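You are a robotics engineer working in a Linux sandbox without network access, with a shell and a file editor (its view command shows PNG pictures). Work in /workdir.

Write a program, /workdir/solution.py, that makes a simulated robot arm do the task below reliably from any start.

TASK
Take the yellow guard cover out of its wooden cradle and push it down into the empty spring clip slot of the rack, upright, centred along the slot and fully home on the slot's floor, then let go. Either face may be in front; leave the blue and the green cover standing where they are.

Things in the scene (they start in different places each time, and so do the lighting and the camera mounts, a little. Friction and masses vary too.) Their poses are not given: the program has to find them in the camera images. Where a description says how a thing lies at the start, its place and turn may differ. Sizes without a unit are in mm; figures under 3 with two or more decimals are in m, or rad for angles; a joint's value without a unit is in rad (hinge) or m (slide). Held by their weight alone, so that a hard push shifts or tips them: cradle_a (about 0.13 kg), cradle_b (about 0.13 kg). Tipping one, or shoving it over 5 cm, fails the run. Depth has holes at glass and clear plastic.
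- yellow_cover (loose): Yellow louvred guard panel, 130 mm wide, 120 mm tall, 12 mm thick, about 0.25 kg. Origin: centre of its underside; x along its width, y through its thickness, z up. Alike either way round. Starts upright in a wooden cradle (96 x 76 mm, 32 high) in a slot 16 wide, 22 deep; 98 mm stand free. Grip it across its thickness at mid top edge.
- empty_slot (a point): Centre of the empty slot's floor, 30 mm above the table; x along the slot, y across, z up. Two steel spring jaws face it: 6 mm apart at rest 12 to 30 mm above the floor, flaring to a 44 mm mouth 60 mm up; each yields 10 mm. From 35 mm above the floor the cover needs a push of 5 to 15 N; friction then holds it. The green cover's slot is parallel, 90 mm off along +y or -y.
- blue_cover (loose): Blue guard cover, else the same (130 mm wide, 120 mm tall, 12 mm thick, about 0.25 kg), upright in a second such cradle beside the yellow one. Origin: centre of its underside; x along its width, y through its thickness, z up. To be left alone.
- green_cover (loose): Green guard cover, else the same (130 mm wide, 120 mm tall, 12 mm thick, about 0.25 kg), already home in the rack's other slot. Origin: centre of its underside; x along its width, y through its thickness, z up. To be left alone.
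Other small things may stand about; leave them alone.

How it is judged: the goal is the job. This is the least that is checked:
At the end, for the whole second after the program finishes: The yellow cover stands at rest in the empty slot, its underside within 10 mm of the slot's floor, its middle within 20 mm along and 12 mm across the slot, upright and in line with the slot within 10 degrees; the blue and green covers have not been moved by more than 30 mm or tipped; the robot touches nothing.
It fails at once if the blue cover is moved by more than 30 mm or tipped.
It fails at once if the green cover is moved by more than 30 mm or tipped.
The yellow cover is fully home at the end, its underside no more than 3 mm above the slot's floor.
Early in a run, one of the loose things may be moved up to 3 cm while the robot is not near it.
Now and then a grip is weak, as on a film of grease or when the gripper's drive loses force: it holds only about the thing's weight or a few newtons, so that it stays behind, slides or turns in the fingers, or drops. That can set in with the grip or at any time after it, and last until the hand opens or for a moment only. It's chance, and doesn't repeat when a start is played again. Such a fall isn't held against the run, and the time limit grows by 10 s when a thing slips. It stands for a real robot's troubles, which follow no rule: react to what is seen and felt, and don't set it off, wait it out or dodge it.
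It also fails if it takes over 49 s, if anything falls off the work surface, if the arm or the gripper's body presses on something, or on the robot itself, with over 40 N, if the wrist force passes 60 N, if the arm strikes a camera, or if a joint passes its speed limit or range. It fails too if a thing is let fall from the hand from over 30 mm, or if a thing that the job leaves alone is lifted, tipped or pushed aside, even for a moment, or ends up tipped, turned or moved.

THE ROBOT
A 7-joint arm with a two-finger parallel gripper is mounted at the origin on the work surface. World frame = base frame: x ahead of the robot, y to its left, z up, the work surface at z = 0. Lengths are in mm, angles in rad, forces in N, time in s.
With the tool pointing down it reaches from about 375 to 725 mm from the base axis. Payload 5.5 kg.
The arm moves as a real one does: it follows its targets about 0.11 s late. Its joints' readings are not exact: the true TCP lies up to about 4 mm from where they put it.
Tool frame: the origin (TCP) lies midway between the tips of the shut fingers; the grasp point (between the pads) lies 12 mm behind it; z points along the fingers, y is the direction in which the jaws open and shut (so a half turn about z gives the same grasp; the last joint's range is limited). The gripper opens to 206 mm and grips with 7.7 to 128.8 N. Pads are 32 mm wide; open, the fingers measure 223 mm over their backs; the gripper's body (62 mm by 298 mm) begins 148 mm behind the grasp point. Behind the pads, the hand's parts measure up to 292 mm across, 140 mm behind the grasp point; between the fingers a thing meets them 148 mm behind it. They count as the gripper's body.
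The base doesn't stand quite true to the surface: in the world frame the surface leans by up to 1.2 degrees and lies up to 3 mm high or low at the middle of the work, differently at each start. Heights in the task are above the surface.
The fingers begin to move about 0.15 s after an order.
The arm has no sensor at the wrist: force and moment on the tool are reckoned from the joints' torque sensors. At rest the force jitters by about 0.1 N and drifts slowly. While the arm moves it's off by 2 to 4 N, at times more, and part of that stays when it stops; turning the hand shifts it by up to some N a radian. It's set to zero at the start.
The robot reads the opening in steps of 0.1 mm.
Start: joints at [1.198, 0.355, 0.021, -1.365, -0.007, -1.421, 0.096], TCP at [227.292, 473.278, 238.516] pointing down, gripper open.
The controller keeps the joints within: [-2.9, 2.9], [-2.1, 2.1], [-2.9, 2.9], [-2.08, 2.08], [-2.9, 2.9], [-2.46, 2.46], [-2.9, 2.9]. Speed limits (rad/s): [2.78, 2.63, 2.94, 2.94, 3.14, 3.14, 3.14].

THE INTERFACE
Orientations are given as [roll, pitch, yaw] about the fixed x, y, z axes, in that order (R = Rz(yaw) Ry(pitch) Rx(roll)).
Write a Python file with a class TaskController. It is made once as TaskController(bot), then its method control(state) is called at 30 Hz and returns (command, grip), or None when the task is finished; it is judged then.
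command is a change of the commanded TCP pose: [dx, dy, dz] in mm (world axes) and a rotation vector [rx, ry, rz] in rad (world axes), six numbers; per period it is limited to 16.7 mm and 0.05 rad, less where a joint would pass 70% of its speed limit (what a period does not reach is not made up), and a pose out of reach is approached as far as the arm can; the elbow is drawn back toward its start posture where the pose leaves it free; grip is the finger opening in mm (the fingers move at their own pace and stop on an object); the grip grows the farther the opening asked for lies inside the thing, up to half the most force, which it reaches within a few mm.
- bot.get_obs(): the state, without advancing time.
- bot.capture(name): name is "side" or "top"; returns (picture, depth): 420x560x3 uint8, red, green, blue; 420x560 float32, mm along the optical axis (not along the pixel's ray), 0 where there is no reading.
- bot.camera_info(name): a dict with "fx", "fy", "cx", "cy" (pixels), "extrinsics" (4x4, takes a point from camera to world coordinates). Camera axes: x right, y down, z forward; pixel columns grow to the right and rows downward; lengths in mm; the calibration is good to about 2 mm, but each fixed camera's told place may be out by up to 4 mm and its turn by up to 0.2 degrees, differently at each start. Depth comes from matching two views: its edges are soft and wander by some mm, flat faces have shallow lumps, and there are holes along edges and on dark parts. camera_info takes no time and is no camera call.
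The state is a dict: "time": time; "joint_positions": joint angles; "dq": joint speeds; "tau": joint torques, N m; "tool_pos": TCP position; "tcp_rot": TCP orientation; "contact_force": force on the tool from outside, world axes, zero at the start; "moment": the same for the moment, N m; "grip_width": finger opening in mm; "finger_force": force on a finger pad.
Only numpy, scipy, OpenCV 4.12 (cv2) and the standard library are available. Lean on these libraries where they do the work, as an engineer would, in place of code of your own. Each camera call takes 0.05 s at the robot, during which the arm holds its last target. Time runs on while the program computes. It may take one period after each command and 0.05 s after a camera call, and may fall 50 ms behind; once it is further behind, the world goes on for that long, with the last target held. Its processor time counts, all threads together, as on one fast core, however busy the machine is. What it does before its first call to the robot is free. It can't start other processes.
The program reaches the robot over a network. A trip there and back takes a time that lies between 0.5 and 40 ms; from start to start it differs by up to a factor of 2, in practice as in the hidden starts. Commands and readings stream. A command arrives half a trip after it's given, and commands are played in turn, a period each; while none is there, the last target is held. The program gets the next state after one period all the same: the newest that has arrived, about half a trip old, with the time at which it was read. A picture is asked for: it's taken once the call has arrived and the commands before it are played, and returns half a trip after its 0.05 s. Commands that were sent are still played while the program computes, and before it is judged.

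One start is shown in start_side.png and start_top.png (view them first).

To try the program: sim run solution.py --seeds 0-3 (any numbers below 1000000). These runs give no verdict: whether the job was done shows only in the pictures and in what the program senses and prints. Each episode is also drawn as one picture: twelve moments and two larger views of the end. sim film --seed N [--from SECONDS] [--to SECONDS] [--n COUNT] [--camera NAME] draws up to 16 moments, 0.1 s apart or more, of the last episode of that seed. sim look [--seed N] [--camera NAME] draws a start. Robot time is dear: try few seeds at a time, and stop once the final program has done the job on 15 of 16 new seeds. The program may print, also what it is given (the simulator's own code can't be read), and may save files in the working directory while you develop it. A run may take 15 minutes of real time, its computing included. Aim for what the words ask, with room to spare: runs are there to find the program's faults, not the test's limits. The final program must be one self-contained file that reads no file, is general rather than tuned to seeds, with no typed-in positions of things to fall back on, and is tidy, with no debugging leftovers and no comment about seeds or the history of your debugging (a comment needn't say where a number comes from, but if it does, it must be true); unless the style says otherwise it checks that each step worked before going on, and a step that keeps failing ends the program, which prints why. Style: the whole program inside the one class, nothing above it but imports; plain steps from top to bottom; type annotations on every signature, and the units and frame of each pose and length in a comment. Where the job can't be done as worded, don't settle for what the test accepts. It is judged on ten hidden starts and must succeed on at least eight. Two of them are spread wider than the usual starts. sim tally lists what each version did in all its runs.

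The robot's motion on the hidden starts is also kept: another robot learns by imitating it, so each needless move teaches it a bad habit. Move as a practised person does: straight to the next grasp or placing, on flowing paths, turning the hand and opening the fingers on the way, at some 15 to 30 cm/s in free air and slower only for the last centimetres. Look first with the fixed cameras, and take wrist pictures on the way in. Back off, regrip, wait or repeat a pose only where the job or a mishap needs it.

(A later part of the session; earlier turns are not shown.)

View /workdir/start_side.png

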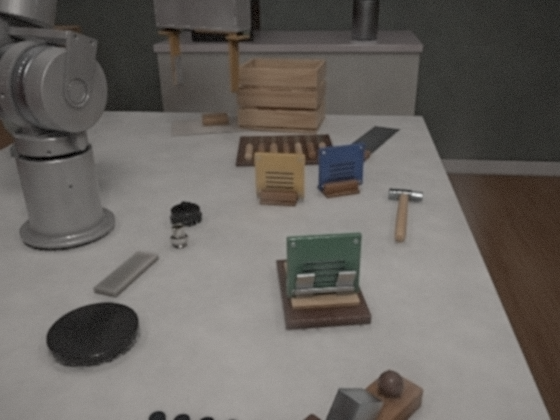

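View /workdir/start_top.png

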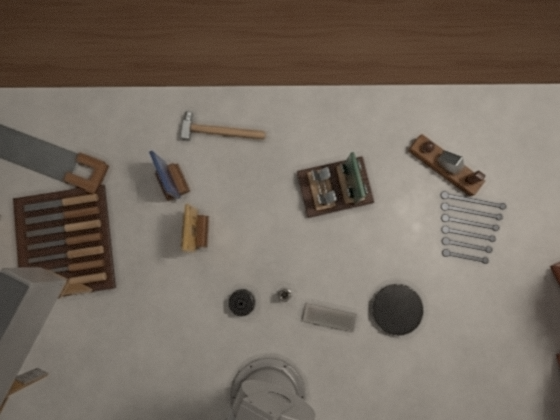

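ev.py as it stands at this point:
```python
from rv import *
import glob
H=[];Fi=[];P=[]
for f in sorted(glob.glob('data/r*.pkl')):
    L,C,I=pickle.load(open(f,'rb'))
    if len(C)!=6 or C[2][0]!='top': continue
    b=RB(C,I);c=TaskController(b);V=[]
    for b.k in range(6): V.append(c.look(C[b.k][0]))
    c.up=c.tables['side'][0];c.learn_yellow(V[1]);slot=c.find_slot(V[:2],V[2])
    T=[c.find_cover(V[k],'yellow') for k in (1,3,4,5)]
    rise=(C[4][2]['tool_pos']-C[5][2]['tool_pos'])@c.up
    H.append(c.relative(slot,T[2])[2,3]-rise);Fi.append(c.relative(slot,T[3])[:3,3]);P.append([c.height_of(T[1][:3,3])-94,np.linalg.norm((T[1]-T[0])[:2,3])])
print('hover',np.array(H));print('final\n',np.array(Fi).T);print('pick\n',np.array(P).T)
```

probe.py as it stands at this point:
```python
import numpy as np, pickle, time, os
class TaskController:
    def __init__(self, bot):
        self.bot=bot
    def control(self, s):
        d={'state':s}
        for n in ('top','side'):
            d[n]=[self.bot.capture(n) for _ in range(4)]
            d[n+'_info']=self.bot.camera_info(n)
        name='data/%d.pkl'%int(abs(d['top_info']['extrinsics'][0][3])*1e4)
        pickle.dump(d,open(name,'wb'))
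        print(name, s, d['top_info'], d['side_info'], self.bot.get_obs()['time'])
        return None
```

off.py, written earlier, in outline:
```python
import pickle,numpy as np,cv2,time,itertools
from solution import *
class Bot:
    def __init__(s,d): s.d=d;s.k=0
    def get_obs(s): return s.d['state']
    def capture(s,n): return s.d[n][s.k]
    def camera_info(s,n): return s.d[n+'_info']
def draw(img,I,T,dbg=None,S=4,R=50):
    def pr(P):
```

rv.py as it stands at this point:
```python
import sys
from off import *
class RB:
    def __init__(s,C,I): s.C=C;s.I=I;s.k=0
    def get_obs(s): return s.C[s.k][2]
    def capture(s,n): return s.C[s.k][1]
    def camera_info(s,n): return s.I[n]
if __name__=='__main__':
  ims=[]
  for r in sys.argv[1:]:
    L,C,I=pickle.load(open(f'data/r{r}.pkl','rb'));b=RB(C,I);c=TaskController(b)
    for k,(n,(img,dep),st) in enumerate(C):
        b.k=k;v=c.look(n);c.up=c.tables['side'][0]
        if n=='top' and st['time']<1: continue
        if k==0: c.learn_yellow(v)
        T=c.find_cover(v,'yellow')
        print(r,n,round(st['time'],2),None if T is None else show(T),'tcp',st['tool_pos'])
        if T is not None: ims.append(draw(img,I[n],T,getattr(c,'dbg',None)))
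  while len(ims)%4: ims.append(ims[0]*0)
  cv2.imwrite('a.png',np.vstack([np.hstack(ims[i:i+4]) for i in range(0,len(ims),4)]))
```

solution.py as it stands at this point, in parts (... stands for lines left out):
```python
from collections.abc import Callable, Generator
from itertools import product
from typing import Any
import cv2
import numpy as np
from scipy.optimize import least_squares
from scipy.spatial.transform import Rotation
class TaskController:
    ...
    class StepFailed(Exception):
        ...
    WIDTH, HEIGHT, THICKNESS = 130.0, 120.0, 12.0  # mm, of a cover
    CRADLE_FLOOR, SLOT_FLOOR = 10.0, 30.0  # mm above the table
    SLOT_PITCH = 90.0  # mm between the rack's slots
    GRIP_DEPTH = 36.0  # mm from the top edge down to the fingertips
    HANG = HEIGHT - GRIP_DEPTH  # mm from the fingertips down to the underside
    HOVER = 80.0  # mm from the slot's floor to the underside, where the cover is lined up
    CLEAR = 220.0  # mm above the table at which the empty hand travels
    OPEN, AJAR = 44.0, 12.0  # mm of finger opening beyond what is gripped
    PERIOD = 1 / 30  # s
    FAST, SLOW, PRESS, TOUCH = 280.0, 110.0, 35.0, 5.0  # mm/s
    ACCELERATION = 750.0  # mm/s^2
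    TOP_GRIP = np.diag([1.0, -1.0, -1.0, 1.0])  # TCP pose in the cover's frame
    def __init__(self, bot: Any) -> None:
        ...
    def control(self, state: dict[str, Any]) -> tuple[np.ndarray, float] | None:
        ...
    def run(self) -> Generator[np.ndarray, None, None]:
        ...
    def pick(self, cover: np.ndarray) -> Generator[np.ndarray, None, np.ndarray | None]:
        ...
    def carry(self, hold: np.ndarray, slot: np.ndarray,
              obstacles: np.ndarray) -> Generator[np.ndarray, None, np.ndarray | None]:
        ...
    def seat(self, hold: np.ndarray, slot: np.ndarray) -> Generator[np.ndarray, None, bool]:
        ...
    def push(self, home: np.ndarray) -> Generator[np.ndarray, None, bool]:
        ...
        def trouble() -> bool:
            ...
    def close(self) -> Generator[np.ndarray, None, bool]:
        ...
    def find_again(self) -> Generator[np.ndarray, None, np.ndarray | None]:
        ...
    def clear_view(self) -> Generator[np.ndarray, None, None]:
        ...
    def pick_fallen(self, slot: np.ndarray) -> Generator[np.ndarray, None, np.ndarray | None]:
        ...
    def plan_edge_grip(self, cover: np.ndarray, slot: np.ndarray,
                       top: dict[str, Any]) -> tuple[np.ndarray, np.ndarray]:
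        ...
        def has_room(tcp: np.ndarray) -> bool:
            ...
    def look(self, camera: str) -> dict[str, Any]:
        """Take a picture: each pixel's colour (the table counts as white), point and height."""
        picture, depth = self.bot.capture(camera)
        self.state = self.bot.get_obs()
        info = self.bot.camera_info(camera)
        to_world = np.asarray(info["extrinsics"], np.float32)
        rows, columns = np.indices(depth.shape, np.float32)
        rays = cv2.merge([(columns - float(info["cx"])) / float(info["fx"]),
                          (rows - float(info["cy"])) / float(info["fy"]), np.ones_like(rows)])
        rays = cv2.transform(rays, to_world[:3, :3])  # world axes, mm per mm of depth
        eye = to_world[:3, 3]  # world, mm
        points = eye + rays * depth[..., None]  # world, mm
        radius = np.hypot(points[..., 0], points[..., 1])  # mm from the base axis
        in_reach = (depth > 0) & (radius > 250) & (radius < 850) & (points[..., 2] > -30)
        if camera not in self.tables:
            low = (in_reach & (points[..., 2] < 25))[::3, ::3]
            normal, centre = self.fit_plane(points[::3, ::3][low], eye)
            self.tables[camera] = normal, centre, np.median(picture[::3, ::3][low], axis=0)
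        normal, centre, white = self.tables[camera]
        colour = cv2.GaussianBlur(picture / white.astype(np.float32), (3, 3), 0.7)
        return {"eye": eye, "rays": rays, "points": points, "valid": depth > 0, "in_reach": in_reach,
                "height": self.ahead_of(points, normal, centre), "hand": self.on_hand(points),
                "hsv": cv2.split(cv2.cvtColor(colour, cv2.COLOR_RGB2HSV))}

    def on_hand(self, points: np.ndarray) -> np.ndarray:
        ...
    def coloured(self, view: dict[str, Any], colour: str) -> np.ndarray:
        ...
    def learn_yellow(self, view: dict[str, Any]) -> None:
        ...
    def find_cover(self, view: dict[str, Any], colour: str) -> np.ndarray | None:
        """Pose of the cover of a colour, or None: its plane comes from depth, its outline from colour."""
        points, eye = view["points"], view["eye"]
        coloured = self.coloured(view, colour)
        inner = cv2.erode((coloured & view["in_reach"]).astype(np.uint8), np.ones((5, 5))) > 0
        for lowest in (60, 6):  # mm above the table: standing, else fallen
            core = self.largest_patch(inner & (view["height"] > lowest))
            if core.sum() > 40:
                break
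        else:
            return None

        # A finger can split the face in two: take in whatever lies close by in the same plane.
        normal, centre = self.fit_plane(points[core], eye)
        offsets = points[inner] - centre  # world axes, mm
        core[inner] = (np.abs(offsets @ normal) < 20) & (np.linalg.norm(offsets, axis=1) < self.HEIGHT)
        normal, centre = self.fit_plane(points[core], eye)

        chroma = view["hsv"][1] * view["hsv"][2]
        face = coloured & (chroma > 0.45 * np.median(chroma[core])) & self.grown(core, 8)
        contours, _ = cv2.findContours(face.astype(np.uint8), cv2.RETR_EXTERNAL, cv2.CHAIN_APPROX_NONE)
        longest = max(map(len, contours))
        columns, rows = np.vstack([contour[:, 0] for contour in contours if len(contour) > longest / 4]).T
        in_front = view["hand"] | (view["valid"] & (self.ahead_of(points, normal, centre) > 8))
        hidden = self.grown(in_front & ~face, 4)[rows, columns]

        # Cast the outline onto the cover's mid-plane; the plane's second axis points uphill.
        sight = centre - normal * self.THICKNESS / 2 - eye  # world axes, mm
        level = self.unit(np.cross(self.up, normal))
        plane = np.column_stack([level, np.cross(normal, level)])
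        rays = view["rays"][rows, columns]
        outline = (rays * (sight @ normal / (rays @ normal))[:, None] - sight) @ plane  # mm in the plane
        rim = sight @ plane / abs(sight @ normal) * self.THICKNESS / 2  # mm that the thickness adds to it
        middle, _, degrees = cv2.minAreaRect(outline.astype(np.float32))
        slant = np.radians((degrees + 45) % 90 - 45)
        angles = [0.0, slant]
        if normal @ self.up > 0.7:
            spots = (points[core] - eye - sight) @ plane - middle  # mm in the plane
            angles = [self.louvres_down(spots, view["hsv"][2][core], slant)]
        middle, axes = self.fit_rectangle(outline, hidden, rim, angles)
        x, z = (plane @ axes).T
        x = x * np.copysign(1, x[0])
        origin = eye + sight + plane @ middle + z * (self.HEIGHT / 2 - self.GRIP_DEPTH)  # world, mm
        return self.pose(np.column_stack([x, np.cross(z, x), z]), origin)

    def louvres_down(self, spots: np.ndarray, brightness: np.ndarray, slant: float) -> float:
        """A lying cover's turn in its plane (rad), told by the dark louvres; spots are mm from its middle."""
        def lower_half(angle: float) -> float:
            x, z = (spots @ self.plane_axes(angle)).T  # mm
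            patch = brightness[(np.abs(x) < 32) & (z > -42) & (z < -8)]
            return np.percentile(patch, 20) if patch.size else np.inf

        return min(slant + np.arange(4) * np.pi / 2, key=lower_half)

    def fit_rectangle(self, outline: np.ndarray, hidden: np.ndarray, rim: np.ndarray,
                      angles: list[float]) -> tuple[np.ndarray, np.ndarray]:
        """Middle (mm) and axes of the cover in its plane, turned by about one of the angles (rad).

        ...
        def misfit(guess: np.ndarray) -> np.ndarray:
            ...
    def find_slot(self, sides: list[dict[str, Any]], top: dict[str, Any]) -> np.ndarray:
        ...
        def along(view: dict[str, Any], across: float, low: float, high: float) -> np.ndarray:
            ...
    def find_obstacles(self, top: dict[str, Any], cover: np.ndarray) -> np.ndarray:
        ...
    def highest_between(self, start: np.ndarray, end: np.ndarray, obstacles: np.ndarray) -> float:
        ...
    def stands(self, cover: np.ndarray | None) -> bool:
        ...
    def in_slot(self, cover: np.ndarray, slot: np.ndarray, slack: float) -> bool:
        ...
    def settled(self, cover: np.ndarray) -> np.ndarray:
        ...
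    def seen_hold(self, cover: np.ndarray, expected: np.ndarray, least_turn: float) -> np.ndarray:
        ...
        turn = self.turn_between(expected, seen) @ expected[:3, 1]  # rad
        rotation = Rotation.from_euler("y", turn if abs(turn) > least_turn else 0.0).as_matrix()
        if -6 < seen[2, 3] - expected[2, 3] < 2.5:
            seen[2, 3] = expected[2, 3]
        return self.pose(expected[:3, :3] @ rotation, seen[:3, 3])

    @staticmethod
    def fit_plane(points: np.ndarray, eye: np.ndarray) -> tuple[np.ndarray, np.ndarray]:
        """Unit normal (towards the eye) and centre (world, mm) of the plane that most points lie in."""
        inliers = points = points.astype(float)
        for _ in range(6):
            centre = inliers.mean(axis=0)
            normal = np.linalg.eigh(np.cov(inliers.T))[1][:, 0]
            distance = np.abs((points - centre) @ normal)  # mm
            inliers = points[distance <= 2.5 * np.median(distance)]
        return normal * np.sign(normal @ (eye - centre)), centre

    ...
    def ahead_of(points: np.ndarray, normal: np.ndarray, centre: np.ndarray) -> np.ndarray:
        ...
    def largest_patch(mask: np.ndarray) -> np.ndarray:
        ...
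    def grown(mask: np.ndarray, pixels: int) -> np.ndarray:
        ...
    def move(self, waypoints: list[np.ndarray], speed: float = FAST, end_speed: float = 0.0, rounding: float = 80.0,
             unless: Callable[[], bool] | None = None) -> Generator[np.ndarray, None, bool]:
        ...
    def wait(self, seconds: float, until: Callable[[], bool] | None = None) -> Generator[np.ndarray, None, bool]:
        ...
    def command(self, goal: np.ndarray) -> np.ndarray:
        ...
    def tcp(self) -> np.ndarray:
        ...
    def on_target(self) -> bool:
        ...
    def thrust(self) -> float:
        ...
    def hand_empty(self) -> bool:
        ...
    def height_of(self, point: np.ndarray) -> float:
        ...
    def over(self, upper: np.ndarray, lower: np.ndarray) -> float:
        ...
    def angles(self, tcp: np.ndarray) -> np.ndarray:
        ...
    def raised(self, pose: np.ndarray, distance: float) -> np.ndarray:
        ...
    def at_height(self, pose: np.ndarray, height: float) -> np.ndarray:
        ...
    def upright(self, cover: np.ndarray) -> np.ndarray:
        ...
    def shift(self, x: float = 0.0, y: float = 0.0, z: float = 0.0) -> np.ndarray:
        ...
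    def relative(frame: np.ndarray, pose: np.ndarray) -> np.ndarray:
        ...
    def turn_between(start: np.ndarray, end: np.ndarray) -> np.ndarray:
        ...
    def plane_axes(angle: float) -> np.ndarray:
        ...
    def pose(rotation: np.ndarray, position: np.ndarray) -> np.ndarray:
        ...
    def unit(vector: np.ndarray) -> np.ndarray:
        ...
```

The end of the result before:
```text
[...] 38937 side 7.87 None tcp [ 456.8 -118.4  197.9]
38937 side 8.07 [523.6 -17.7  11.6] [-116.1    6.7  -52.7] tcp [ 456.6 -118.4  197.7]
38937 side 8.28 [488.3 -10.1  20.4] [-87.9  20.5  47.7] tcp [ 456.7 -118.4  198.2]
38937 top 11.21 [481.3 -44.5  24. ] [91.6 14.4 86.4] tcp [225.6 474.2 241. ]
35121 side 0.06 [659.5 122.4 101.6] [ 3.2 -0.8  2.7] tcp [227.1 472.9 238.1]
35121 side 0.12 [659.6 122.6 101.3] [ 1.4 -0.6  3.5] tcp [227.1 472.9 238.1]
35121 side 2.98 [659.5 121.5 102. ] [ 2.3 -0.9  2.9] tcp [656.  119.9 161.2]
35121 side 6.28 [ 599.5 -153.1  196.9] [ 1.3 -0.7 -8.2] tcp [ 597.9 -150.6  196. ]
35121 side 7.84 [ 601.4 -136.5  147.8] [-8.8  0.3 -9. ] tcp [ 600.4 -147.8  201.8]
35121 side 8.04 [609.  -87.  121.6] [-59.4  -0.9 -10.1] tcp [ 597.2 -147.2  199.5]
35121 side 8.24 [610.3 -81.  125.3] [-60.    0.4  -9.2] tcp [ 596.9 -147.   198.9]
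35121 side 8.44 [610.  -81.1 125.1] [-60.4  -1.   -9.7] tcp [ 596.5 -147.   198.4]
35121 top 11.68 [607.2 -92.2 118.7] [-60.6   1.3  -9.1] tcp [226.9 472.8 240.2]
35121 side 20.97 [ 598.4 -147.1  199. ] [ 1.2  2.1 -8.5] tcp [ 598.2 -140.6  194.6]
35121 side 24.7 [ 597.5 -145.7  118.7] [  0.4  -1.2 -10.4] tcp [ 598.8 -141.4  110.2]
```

```bash
cd /workdir; python3 - <<'E'
s=open('solution.py').read()
def rep(a,b):
    global s
    assert s.count(a)==1,(s.count(a),a)
    s=s.replace(a,b)
rep("""            spots = (points[core] - eye - sight) @ plane - middle  # mm in the plane
            angles = [self.louvres_down(spots, view["hsv"][2][core], slant)]
""","""            around = self.grown(core, 8)
            contrast = np.abs(cv2.Laplacian(view["hsv"][2], cv2.CV_32F))[around]
            angles = [self.louvres_down(cast(view["rays"][around]) - middle, contrast, slant)]
""")
rep("""        rays = view["rays"][rows, columns]
        outline = (rays * (sight @ normal / (rays @ normal))[:, None] - sight) @ plane  # mm in the plane
""","""
        def cast(rays: np.ndarray) -> np.ndarray:
            return (rays * (sight @ normal / (rays @ normal))[:, None] - sight) @ plane  # mm in the plane

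        outline = cast(view["rays"][rows, columns])
""")
rep("brightness: np.ndarray","contrast: np.ndarray")
rep("told by the dark louvres","told by the louvres' stripes")
rep("""patch = brightness[""","patch = contrast[")
rep("np.percentile(patch, 20) if patch.size else np.inf","np.median(patch) if patch.size else 0.0")
rep("return min(slant +","return max(slant +")
open('solution.py','w').write(s)
E
python3 rv.py 38937 35121 36890 40753 | grep top; python3 - <<'E'
from rv import *
for r in (38937,35121,36890,40753):
    L,C,I=pickle.load(open(f'data/r{r}.pkl','rb'));b=RB(C,I);c=TaskController(b);V=[]
    for b.k in range(len(C)): V.append(c.look(C[b.k][0]))
    c.up=c.tables['side'][0];c.learn_yellow(V[1]);slot=c.find_slot(V[:2],V[2])
    t=[v for v,x in zip(V,C) if x[0]=='top'][-1];T=c.find_cover(t,'yellow')
    try: T,h=c.plan_edge_grip(T,slot,t);print(r,c.angles(T@h),c.angles(slot@h))
    except c.StepFailed as e: print(r,e)
E
```

```text
38937 top 11.21 [433.5 -41.1  25.3] [-88.4  14.4  86.4] tcp [225.6 474.2 241. ]
35121 top 11.68 [607.2 -92.2 118.7] [-60.6   1.3  -9.1] tcp [226.9 472.8 240.2]
36890 top 10.78 [530.8 -13.8   5.2] [-87.6  -0.1   5.6] tcp [227.6 472.7 238.1]
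40753 top 10.8 [482.7 188.5  12.3] [ 89.7   1.2 -24.6] tcp [226.1 472.7 239.6]
38937 the cover has fallen where the hand has no room or reach to stand it up
35121 [0.  0.4 1.4] [-0.  -0.7  1.4]
36890 [-0.   0.9  1.7] [-0.  -0.7  1.3]
40753 the cover has fallen where the hand has no room or reach to stand it up
```

```bash
cd /workdir; python3 - <<'E'
from rv import *
L,C,I=pickle.load(open('data/r38937.pkl','rb'));b=RB(C,I);c=TaskController(b);V=[]
for b.k in range(len(C)): V.append(c.look(C[b.k][0]))
c.up=c.tables['side'][0];c.learn_yellow(V[1]);t=V[-1]
o=c.louvres_down
def f(sp,co,sl):
    for a in sl+np.arange(4)*np.pi/2:
        x,z=(sp@c.plane_axes(a)).T;p=co[(abs(x)<32)&(z>-42)&(z<-8)];print(a,len(p),np.median(p),p.mean())
    return o(sp,co,sl)
c.louvres_down=f
T=c.find_cover(t,'yellow');m=c.coloured(t,'yellow');print(c.colours)
cv2.imwrite('a.png',np.hstack([draw(C[-1][1][0],I['top'],T),draw(C[-1][1][0]*m[...,None],I['top'],T)]))
E
```

View /workdir/a.png

```text
0.06485689829427042 237 0.02381587 0.041477866
1.6356532250891669 247 0.042268693 0.056846183
3.2064495518840634 244 0.041597694 0.052650947
4.7772458786789604 240 0.051708937 0.062688954
{'yellow': (28.306320190429688, 43.30632019042969, 0.14957711696624756), 'green': (100.0, 185.0, 0.035)}
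```

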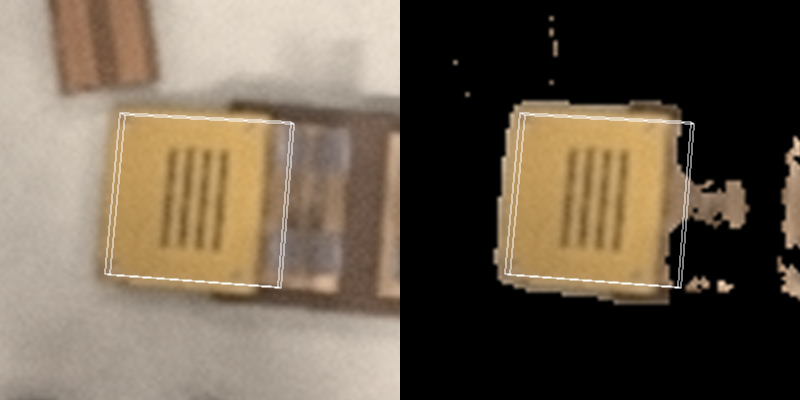

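```bash
cd /workdir; python3 ev.py; python3 - <<'E'
s=open('solution.py').read()
def rep(a,b):
    global s
    assert s.count(a)==1,(s.count(a),a)
    s=s.replace(a,b)
rep("""        chroma = view["hsv"][1] * view["hsv"][2]
        face = coloured & (chroma > 0.45 * np.median(chroma[core])) & self.grown(core, 8)
""","""        # Colour is blurred across edges, and pale wood borders on a lying cover: keep the strong colour only.
        lying = normal @ self.up > 0.7
        chroma = view["hsv"][1] * view["hsv"][2]
        face = coloured & (chroma > (0.65 if lying else 0.45) * np.median(chroma[core])) & self.grown(core, 8)
""")
rep("        if normal @ self.up > 0.7:\n","        if lying:\n")
open('solution.py','w').write(s)
E
python3 rv.py 38937 35121 36890 40753 | grep top; cat solution.py | sed -n 1,190p; awk 'length>120' solution.py
```

```text
hover [-0.7 -1.1  4.   3.  -0.9  0.9 -0.1  2.8  3.2 -1.1]
final
 [[ 1.1  2.9 -1.5  0.9  1.4  1.2 -0.1  0.1 -1.7  0.9]
 [ 1.2 -0.4  2.9 -2.   0.6  0.  -0.8 -0.4  1.6  1.7]
 [-1.5  1.6  0.1  0.4  0.9 -0.7  3.   1.8  0.1 -1.6]]
pick
 [[-0.8 -0.  -1.1 -0.3  1.4 -0.4  4.1  0.   2.9  1.5]
 [ 0.8  0.3  1.1  0.7  1.1  1.3  1.1  1.   0.6  0.6]]
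38937 top 11.21 [459.5 -11.   16.5] [-104.4    1.6   -3.9] tcp [225.6 474.2 241. ]
35121 top 11.68 [608.5 -90.9 119.5] [-60.6   1.3  -9.1] tcp [226.9 472.8 240.2]
36890 top 10.78 [530.7 -13.7   5.2] [-87.6  -0.1   5.9] tcp [227.6 472.7 238.1]
40753 top 10.8 [482.9 188.5  12.3] [ 89.7   1.2 -24.4] tcp [226.1 472.7 239.6]
from collections.abc import Callable, Generator
from itertools import product
from typing import Any

import cv2
import numpy as np
from scipy.optimize import least_squares
from scipy.spatial.transform import Rotation


class TaskController:
    """Take the yellow cover from its cradle and push it home in the rack's empty slot.

    A pose is a 4x4 matrix with lengths in mm, in the world frame unless a comment says otherwise.
    A cover's frame has its origin at the grip point, GRIP_DEPTH below the middle of its top edge,
    with x along its width, y through its thickness and z towards the top edge.
    The steps are generators that yield one arm command per period.
    """

    class StepFailed(Exception):
        """A step did not work and the job cannot go on."""

    WIDTH, HEIGHT, THICKNESS = 130.0, 120.0, 12.0  # mm, of a cover
    CRADLE_FLOOR, SLOT_FLOOR = 10.0, 30.0  # mm above the table
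    SLOT_PITCH = 90.0  # mm between the rack's slots
    GRIP_DEPTH = 36.0  # mm from the top edge down to the fingertips
    HANG = HEIGHT - GRIP_DEPTH  # mm from the fingertips down to the underside
    HOVER = 80.0  # mm from the slot's floor to the underside, where the cover is lined up
    CLEAR = 220.0  # mm above the table at which the empty hand travels
    OPEN, AJAR = 44.0, 12.0  # mm of finger opening beyond what is gripped
    PERIOD = 1 / 30  # s
    FAST, SLOW, PRESS, TOUCH = 280.0, 110.0, 35.0, 5.0  # mm/s
    ACCELERATION = 750.0  # mm/s^2
    TOP_GRIP = np.diag([1.0, -1.0, -1.0, 1.0])  # TCP pose in the cover's frame

    def __init__(self, bot: Any) -> None:
        cv2.setNumThreads(1)
        self.bot = bot
        self.state = bot.get_obs()
        self.start = self.tcp()  # a TCP pose that leaves both cameras a clear view
        self.target = self.tcp()  # commanded TCP pose
        self.grip = self.state["grip_width"]  # commanded opening, mm
        self.span = self.THICKNESS  # the cover's size between the pads, mm
        self.pace = 0.0  # commanded speed, mm/s
        self.up = np.array([0.0, 0.0, 1.0])  # the table's normal, world axes
        self.tables = {}  # per camera: the table's normal, a point on it (world, mm) and its colour
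        self.colours = {"yellow": (25.0, 70.0, 0.17),  # hue from, hue to (degrees), least saturation
                        "green": (100.0, 185.0, 0.035)}
        self.steps = self.run()

    def control(self, state: dict[str, Any]) -> tuple[np.ndarray, float] | None:
        self.state = state
        try:
            return next(self.steps), self.grip
        except StopIteration:
            print("Done: the yellow cover is home.")
        except self.StepFailed as reason:
            print(f"Stopped: {reason}.")
        return None

    # The job

    def run(self) -> Generator[np.ndarray, None, None]:
        """Look, pick, carry, push home, withdraw; start over from where the cover is if it is lost."""
        sides, top = [self.look("side"), self.look("side")], self.look("top")
        self.up = self.unit(self.tables["side"][0] + self.tables["top"][0])
        slot = self.find_slot(sides, top)  # the cover's pose when it is home
        self.learn_yellow(sides[-1])
        cover = self.find_cover(sides[-1], "yellow")
        if cover is None:
            raise self.StepFailed("the yellow cover is not to be seen")
        obstacles = self.find_obstacles(top, self.upright(cover))  # world, mm

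        for _ in range(4):
            if self.stands(cover):
                hold = yield from self.pick(cover)  # TCP pose in the cover's frame
            else:
                hold = yield from self.pick_fallen(slot)
            if hold is not None and not self.in_slot(self.target @ np.linalg.inv(hold), slot, slack=6):
                hold = yield from self.carry(hold, slot, obstacles)
            if hold is not None and (yield from self.seat(hold, slot)):
                self.grip = self.span + self.OPEN
                yield from self.move([self.raised(self.target, self.GRIP_DEPTH + 35)])
                return
            cover = yield from self.find_again()
        raise self.StepFailed("the cover was lost or would not go home four times over")

    def pick(self, cover: np.ndarray) -> Generator[np.ndarray, None, np.ndarray | None]:
        """Grip the standing cover at mid top edge. Returns the TCP's pose in its frame, or None if not held."""
        self.span = self.THICKNESS
        above = self.settled(cover) @ self.shift(z=self.GRIP_DEPTH + 25) @ self.TOP_GRIP
        if self.target[2, 3] < above[2, 3] - 10:
            yield from self.move([self.raised(self.target, above[2, 3] - self.target[2, 3])])
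        self.grip = self.span + self.OPEN
        far = np.linalg.norm((above - self.target)[:2, 3]) > 60  # mm
        yield from self.move([self.raised(above, 50), above] if far else [above])

        # The cover may have been moved since the last look.
        cover = self.find_cover(self.look("side"), "yellow")
        if not self.stands(cover):
            print("The cover no longer stands where it stood.")
            return None
        cover = self.settled(cover)
        entry = cover @ self.shift(z=self.GRIP_DEPTH + 17)
        yield from self.move([entry @ self.TOP_GRIP, cover @ self.TOP_GRIP], self.SLOW, rounding=15)

        if not (yield from self.close()):
            return None
        return self.shift(z=self.relative(cover, self.tcp())[2, 3]) @ self.TOP_GRIP

    def carry(self, hold: np.ndarray, slot: np.ndarray,
              obstacles: np.ndarray) -> Generator[np.ndarray, None, np.ndarray | None]:
        """Bring the cover over the slot. Returns the TCP's pose in its frame as seen there, or None if lost."""
        cover = self.target @ np.linalg.inv(hold)
        cruise = self.highest_between(cover, slot, obstacles) + self.HEIGHT  # grip point, mm above the table
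        path = [self.at_height(cover, cruise), self.at_height(slot, cruise), self.raised(slot, self.HOVER)]
        yield from self.move([pose @ hold for pose in path], unless=self.hand_empty)
        arrived = yield from self.wait(1.0, until=lambda: self.hand_empty() or self.on_target())
        seen = self.find_cover(self.look("side"), "yellow")
        if self.hand_empty():
            print("The cover slipped out of the fingers.")
            return None
        if not arrived:
            raise self.StepFailed("the arm cannot reach the slot")
        return hold if seen is None else self.seen_hold(seen, hold, least_turn=0.03)

    def seat(self, hold: np.ndarray, slot: np.ndarray) -> Generator[np.ndarray, None, bool]:
        """Push the cover home and let go; True once the floor was felt and the cover is seen in place."""
        for _ in range(3):
            felt_floor = yield from self.push(slot @ hold)
            if self.hand_empty():
                print("The cover slipped out of the fingers over the slot.")
                return False

            # Stop pressing. Fingers that are only ajar keep a cover upright that the jaws do not hold yet.
            self.grip = self.span + self.AJAR
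            yield self.command(self.raised(self.target, self.over(self.tcp(), self.target)))
            cover = self.find_cover(self.look("side"), "yellow")
            if not (yield from self.wait(1.0, until=lambda: self.state["grip_width"] > self.grip - 5)):
                raise self.StepFailed("the fingers do not open")
            if cover is None or not self.in_slot(cover, slot, slack=12):
                print("The cover is not seen in the middle of the slot.")
                return False
            proud, roll = self.over(cover, slot), cover[:3, 0] @ self.up  # mm, rad
            if felt_floor and proud < 9 and abs(roll) < 0.1:
                return True

            print(f"The cover is not surely home (seen {proud:.0f} mm above it): gripping again.")
            yield from self.move([self.raised(self.target, self.over(cover, self.target))], self.SLOW)
            if not (yield from self.close()):
                return False
            hold = self.seen_hold(cover, hold, least_turn=0.08)
        raise self.StepFailed("three pushes did not bring the cover to the slot's floor")

    def push(self, home: np.ndarray) -> Generator[np.ndarray, None, bool]:
        """Press down through the jaws to about the TCP pose home; True if the floor was felt."""
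        free = self.thrust()  # N

        def trouble() -> bool:
            return self.hand_empty() or self.thrust() - free > 35

        # Into the mouth, then through the jaws' throat; heights are mm above home.
        for height, speed in ((48.0, self.SLOW), (18.0, self.PRESS)):
            goal = self.raised(home, min(height, self.over(self.target, home)))
            if not (yield from self.move([goal], speed, end_speed=self.PRESS, unless=trouble)):
                return False

        # The floor is stiff: meet it at a creep, with a grip eased enough for the cover to level itself on it.
        self.grip = self.state["grip_width"] - 0.3
        sliding = self.thrust()  # N, the jaws' friction alone
        while (height := self.over(self.target, home)) > -7 and not self.hand_empty():
            sliding = min(sliding, self.thrust())
            if self.thrust() > sliding + 13:
                return True
            yield self.command(self.raised(self.target, -max(self.TOUCH, 2 * height) * self.PERIOD))
        return self.thrust() > sliding + 7  # the pads are sliding down a cover that has stopped

    def close(self) -> Generator[np.ndarray, None, bool]:
        """Shut the fingers; True if they press on something of the cover's size."""
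        self.grip = self.span - 12
        firm = yield from self.wait(0.9, until=lambda: self.hand_empty() or (
            self.state["finger_force"] > 30 and self.state["grip_width"] < self.span + 2))
        if firm and not self.hand_empty():
            return True
        print("The fingers did not get a firm hold.")
        return False

    # After a mishap

    def find_again(self) -> Generator[np.ndarray, None, np.ndarray | None]:
```

```bash
cd /workdir; python3 - <<'E'
s=open('solution.py').read()
def rep(a,b,n=1):
    global s
    assert s.count(a)==n,(s.count(a),a)
    s=s.replace(a,b)
rep("""        # A finger can split""","""        # A narrow strip seen over another cover says little about the lean, so it is taken to be near upright.
        strip = lowest == 60 and view["height"][core].std() < 14  # mm
        spread = self.up * (18.0 if strip else 0.0)  # world axes, mm

        # A finger can split""")
rep("self.fit_plane(points[core], eye)","self.fit_plane(points[core], eye, spread)",2)
rep("[low], eye)","[low], eye, np.zeros(3))")
rep('''eye: np.ndarray) -> tuple[np.ndarray, np.ndarray]:
        """Unit normal (towards the eye) and centre (world, mm) of the plane that most points lie in."""''','''eye: np.ndarray, spread: np.ndarray) -> tuple[np.ndarray, np.ndarray]:
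        """Unit normal (towards the eye) and centre (world, mm) of the plane that most points lie in.

        The points count as spread out further by the vector spread (mm), which draws the plane along it.
        """''')
rep("np.cov(inliers.T))","np.cov(inliers.T) + np.outer(spread, spread))")
rep("""            if not (yield from self.close()):
                return False
""","""            if not (yield from self.close()) and self.hand_empty():
                return False
""")
open('solution.py','w').write(s)
E
python3 ev.py; python3 rv.py 38937 35121 36890 40753 | grep top
sed -i "s/range(4)/range(2 if n=='side' else 1)/; s#data/%d#data/p%d#; s/print(name.*/print(name)/" probe.py; sim run probe.py --seeds 100-129 | grep -E "^seed|data/" | paste - - | awk '{print $2,$NF}' > map.txt
cat > pe.py <<'E'
from off import *
ims=[]
for l in open('map.txt'):
    sd,f=l.split();b=Bot(pickle.load(open(f,'rb')));c=TaskController(b);t=c.look('top');S=[]
    for b.k in range(2): S.append(c.look('side'))
    c.up=c.tables['side'][0];c.learn_yellow(S[1]);G=[c.find_cover(s,'green') for s in S];Y=[c.find_cover(s,'yellow') for s in S];slot=c.find_slot(S,t)
    print(sd,np.array(c.colours['yellow'][:1]),show(Y[0]),show(c.relative(*Y)),'h%.0f'%c.height_of(Y[0][:3,3]),'| G',show(G[0]),show(c.relative(*G))[-18:],c.relative(c.upright(G[0]),slot)[:3,3],round(c.highest_between(Y[0],slot,c.find_obstacles(t,c.upright(Y[0])))))
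    ims+=[draw(b.d['side'][0][0],b.d['side_info'],Y[0],None,2,45),draw(b.d['top'][0][0],b.d['top_info'],slot,None,2,45)]
cv2.imwrite('a.png',np.vstack([np.hstack(ims[i:i+10]) for i in range(0,60,10)]))
E
python3 pe.py
```

View /workdir/a.png

```text
hover [-0.7 -1.1  4.   3.  -0.9  0.9 -0.1  2.8  3.2 -1.1]
final
 [[ 1.1  2.9 -1.5  0.9  1.4  1.2 -0.1  0.1 -1.7  0.9]
 [ 1.2 -0.4  2.9  1.7  0.6 -0.  -0.8 -0.4  1.6  1.7]
 [-1.5  1.6  0.1 -0.4  0.9 -0.7  3.   1.8  0.1 -1.6]]
pick
 [[-0.8 -0.  -1.1 -0.3  1.4 -0.5  4.1  0.   2.9  1.5]
 [ 0.8  0.3  1.1  0.7  1.1  2.1  1.1  1.   0.6  0.6]]
38937 top 11.21 [459.5 -11.   16.5] [-104.4    1.6   -3.9] tcp [225.6 474.2 241. ]
35121 top 11.68 [608.5 -90.9 119.5] [-60.6   1.3  -9.1] tcp [226.9 472.8 240.2]
36890 top 10.78 [530.7 -13.7   5.2] [-87.6  -0.1   5.9] tcp [227.6 472.7 238.1]
40753 top 10.8 [482.9 188.5  12.3] [ 89.7   1.2 -24.4] tcp [226.1 472.7 239.6]
100: [33.] [559.5 287.5  91.9] [ 0.9 -0.4 39.6] [ 1.4  2.1 -0.5] [ 0.3  0.  -0.7] h96 | G [ 620.4 -261.   114.9] [  0.3   1.  -15.7] 0.5] [0.  0.1 0. ] [ 0.  90.4 -5.1] 136
101: [35.7] [419.7 115.6  86.4] [ 0.8 -0.7 -9.5] [-0.3  0.9 -0.2] [-1.  -0.3  0.4] h96 | G [ 496.2 -264.1  109.2] [-1.8 -0.9  3.2] ] [ 0.2 -0.1  0.4] [  5.8 -90.1   0.9] 152
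102: [32.5] [410.5 182.2  96.5] [-0.6 -0.7 -7.4] [ 0.4 -0.1  0.5] [-2.   0.2  2.7] h97 | G [ 475.6 -186.1  110.2] [ 0.5 -0.1 -8.3] 0.7] [0.7 0.7 2.3] [  4.3 -89.9  -0.4] 151
103: [30.5] [582.  243.3  99. ] [ -0.5  -0.1 -39.9] [ 1.9 -2.   1.5] [ 2.1  2.2 -2.9] h93 | G [ 477.4 -147.5  116.7] [-0.9 -1.  11.5] ] [-0.7 -0.1  0.6] [-4.4 90.1  0.2] 122
104: [36.3] [480.2  82.2  98.5] [ 1.6  0.3 13. ] [ 0.4  0.3 -0.1] [-0.2  0.5  2.2] h93 | G [ 577.2 -258.   115.3] [  0.3   0.5 -13.5] ] [-0.7  0.1  0.7] [-3.5 89.8 -1. ] 100
105: [34.8] [469.8 320.8 104.5] [ 1.6 -1.3 28.5] [ 0.1 -0.  -0.6] [1.4 0.4 3. ] h100 | G [ 664.  -156.9  119.6] [2.2 1.2 1.3] ] [-1.4 -0.5 -0.5] [  1.4 -89.7  -2. ] 144
106: [29.6] [538.2 359.3  97. ] [ -2.2   1.2 -29.5] [-0.9  0.8 -3. ] [-1.  -1.3 -3.8] h99 | G [ 594.7 -241.6  109.2] [ 1.  -0.8 -1.2] ] [-1.  -0.4 -0.4] [ 4.4 90.  -1.8] 136
107: [30.] [438.1  50.5  89.5] [ -3.6  -0.7 -13.1] [ 0.  -0.1  0.6] [2.8 0.8 0.9] h97 | G [ 552.4 -184.8  107.9] [-0.7 -0.7  8.4] ] [-1.6 -0.7 -1.1] [  3.4 -90.3   0.3] 160
108: [30.1] [534.   17.6 103.6] [  0.8  -1.2 -27.9] [ 0.  -0.5  0.7] [ 1.1  0.7 -1.3] h96 | G [703.4 -41.3 125.2] [ 2.1 -0.7 -4.9] ] [-1.1 -0.3  0.2] [  1.7 -90.1  -1.7] 143
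109: [37.6] [447.7 101.2  95.4] [-1.7  0.2 18.7] [-0.1  0.4 -0.3] [-2.4 -0.2 -0.9] h94 | G [ 509.9 -141.2  119.4] [-3.4 -0.8 -4.8] ] [ 1.8  0.1 -0.4] [ 3.5 89.9  0.4] 100
110: [32.5] [533.4 388.1  93.9] [ 1.6 -2.4 30.1] [-0.3  0.1 -0.5] [-2.8  1.  -1.1] h98 | G [ 519.8 -240.   110.7] [-0.6 -0.7 -0.3] ] [-0.1  0.1  0.5] [-4.  89.7 -1.2] 140
111: [33.3] [626.3  93.7 100.5] [ 1.4 -0.9 24. ] [ 1.1  2.1 -2. ] [-1.1  0.7  2.3] h96 | G [ 439.7 -258.9  121.2] [-1.8  0.3  5.8] 0.1] [0.6 0.4 0.4] [ 0.  90.1 -0.1] 100
112: [36.1] [638.6  77.1  93.6] [ -1.2  -0.9 -11.7] [ 0.4 -1.1  0.7] [-0.2  0.3  1.7] h94 | G [ 530.2 -163.7  118.1] [  0.5   0.2 -16.6] 0.7] [0.2 0.2 0.8] [-5.  89.7 -3.3] 100
113: [33.] [441.5 223.7  99.6] [-5.9 -1.5  2.7] [-0.1  0.7 -0.4] [ 0.2 -0.8  2.1] h95 | G [ 589.3 -173.6  114.8] [-0.4  0.2  4.1] ] [ 0.4  0.3 -0.2] [  5.1 -90.    0.7] 148
114: [31.2] [551.3  25.3  99.8] [-0.7  0.7 -6.5] [ 0.1  0.4 -0.8] [-0.9 -0.4  0.9] h100 | G [ 561.4 -364.1  121. ] [-0.2 -0.6  7.5] ] [-0.4  0.3 -0.2] [ 3.3 90.  -2.1] 100
115: [37.3] [531.9 225.4  86.6] [ -1.3  -1.1 -30.2] [ 1.2 -1.4  1.6] [0.6 0.5 0.9] h92 | G [ 622.8 -167.2  115.4] [ 0.2  2.2 11.2] ] [-0.4  0.4  0.5] [  0.4 -90.1  -4.2] 149
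116: [33.1] [546.9  45.4  97.4] [-1.8 -2.3 -1.4] [-0.  -0.1 -0.1] [ 0.6 -0.1  0.7] h95 | G [ 466.6 -233.6  117.3] [-0.1 -0.7 15.6] ] [-0.1  0.1 -0.3] [ -4.1 -89.8  -2.2] 150
117: [39.2] [629.8  13.5  97.5] [ 1.9  0.2 20.3] [-0.   0.2 -0. ] [-1. -0. -1.] h96 | G [ 689.4 -141.2  114.4] [ 0.9 -1.8 -5.4] ] [-0.5  0.4  1.2] [ -5.9 -89.8  -1.3] 153
118: [37.] [448.7 229.4  94.9] [ 2.6 -0.3 36.3] [-1.3 -1.4  1. ] [ 2.  -1.7 -1.2] h94 | G [ 583.3 -230.   114.3] [  0.2   0.4 -10.1] ] [ 0.8 -0.2 -0.2] [  0.8 -89.7  -3.9] 153
119: [31.6] [505.  235.3 101.3] [ -0.5   0.8 -16. ] [ 0.8 -0.4  0.6] [-2.  -0.1  1.7] h97 | G [ 596.2 -302.1  116. ] [  1.9   0.3 -12.4] ] [-0.1 -0.1 -0.4] [-0.8 90.2 -3.2] 129
120: [31.9] [402.1 138.9  88.9] [ 0.4  0.1 -5. ] [ 0.7 -2.1  1. ] [ 0.3 -0.1  0.4] h96 | G [ 667.6 -186.8  108.6] [0.1 0.1 6.5] ] [-0.3 -0.3 -0.6] [ 5.5 90.  -0.8] 100
121: [33.3] [500.4 209.8  96.1] [ 2.1  0.  37.8] [ 0.6  0.2 -1. ] [0.9 0.2 1.3] h97 | G [469.4 -47.5 112.8] [-1.6  2.5  2.7] 1.3] [1.4 0.1 0.4] [ -0.2 -89.8  -2.2] 159
122: [31.] [668.2 242.9  96.7] [  0.7  -0.2 -16.4] [-0.3  1.4 -0.7] [-0.6  0.1  1.3] h100 | G [ 570.2 -353.2  120.1] [ -1.   -0.7 -10.2] ] [-0.3 -0.6 -1. ] [ 2.1 90.1 -3.7] 132
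123: [32.1] [513.6  68.7  99.9] [-1.2  0.5 -8.2] [-0.   0.5  0.1] [0.5 0.2 1.1] h97 | G [ 511.3 -237.6  117.4] [  2.1   1.5 -11. ] ] [-0.2  0.4  1.1] [  3.8 -90.   -3. ] 155
124: [32.6] [590.8 353.2  97.6] [1.8 1.8 4.8] [-0.2  2.6 -0.7] [-3.8 -0.5 -0.3] h94 | G [ 632.8 -283.3  111.3] [0.2 0.9 9.1] ] [-0.3 -0.2 -1.1] [ 5.6 89.9  0. ] 128
125: [31.3] [577.8 200.   95.7] [  0.7  -0.5 -25.6] [ 0.5 -1.   0.2] [-0.3  0.1 -0.2] h98 | G [ 562.3 -247.1  112.2] [ -0.8  -0.5 -10.4] ] [-0.5  0.1  0.1] [ -3.4 -90.5  -2. ] 159
126: [33.6] [526.8  36.3  95.7] [ -2.7  -0.8 -13.2] [-0.6  1.2 -0.7] [ 1.4  0.2 -1.3] h96 | G [ 552.4 -228.7  116.5] [-1.3  0.4 16.1] ] [ 0.4 -0.   0.6] [-0.6 90.   0.6] 100
127: [30.4] [562.  321.2 101. ] [ -1.9   1.  -28.8] [-0.9  1.7 -1.7] [-2.2 -1.2 -1.2] h99 | G [ 619.8 -296.2  118.2] [ 0.3 -1.2 13.8] ] [-0.1 -0.3 -0.6] [-1.9 90.1 -2.6] 132
128: [34.2] [496.3 401.5  94. ] [-3.  -0.1 11.2] [-0.4 -0.3 -0.5] [ 0.2 -0.1 -2.8] h96 | G [ 620.2 -185.4  111.6] [ 0.   1.9 -3.8] ] [-0.2  0.   0. ] [-1.4 89.9 -2.8] 132
129: [33.2] [644.2 270.7  97.2] [-0.5 -0.2 -9.3] [ 0.4 -0.8  0.6] [1.3 0.4 0.3] h95 | G [ 554.  -240.4  112. ] [ 0.6 -1.7 12.3] ] [-0.8  0.2  0.2] [ -1.6 -90.1  -1.8] 160
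```

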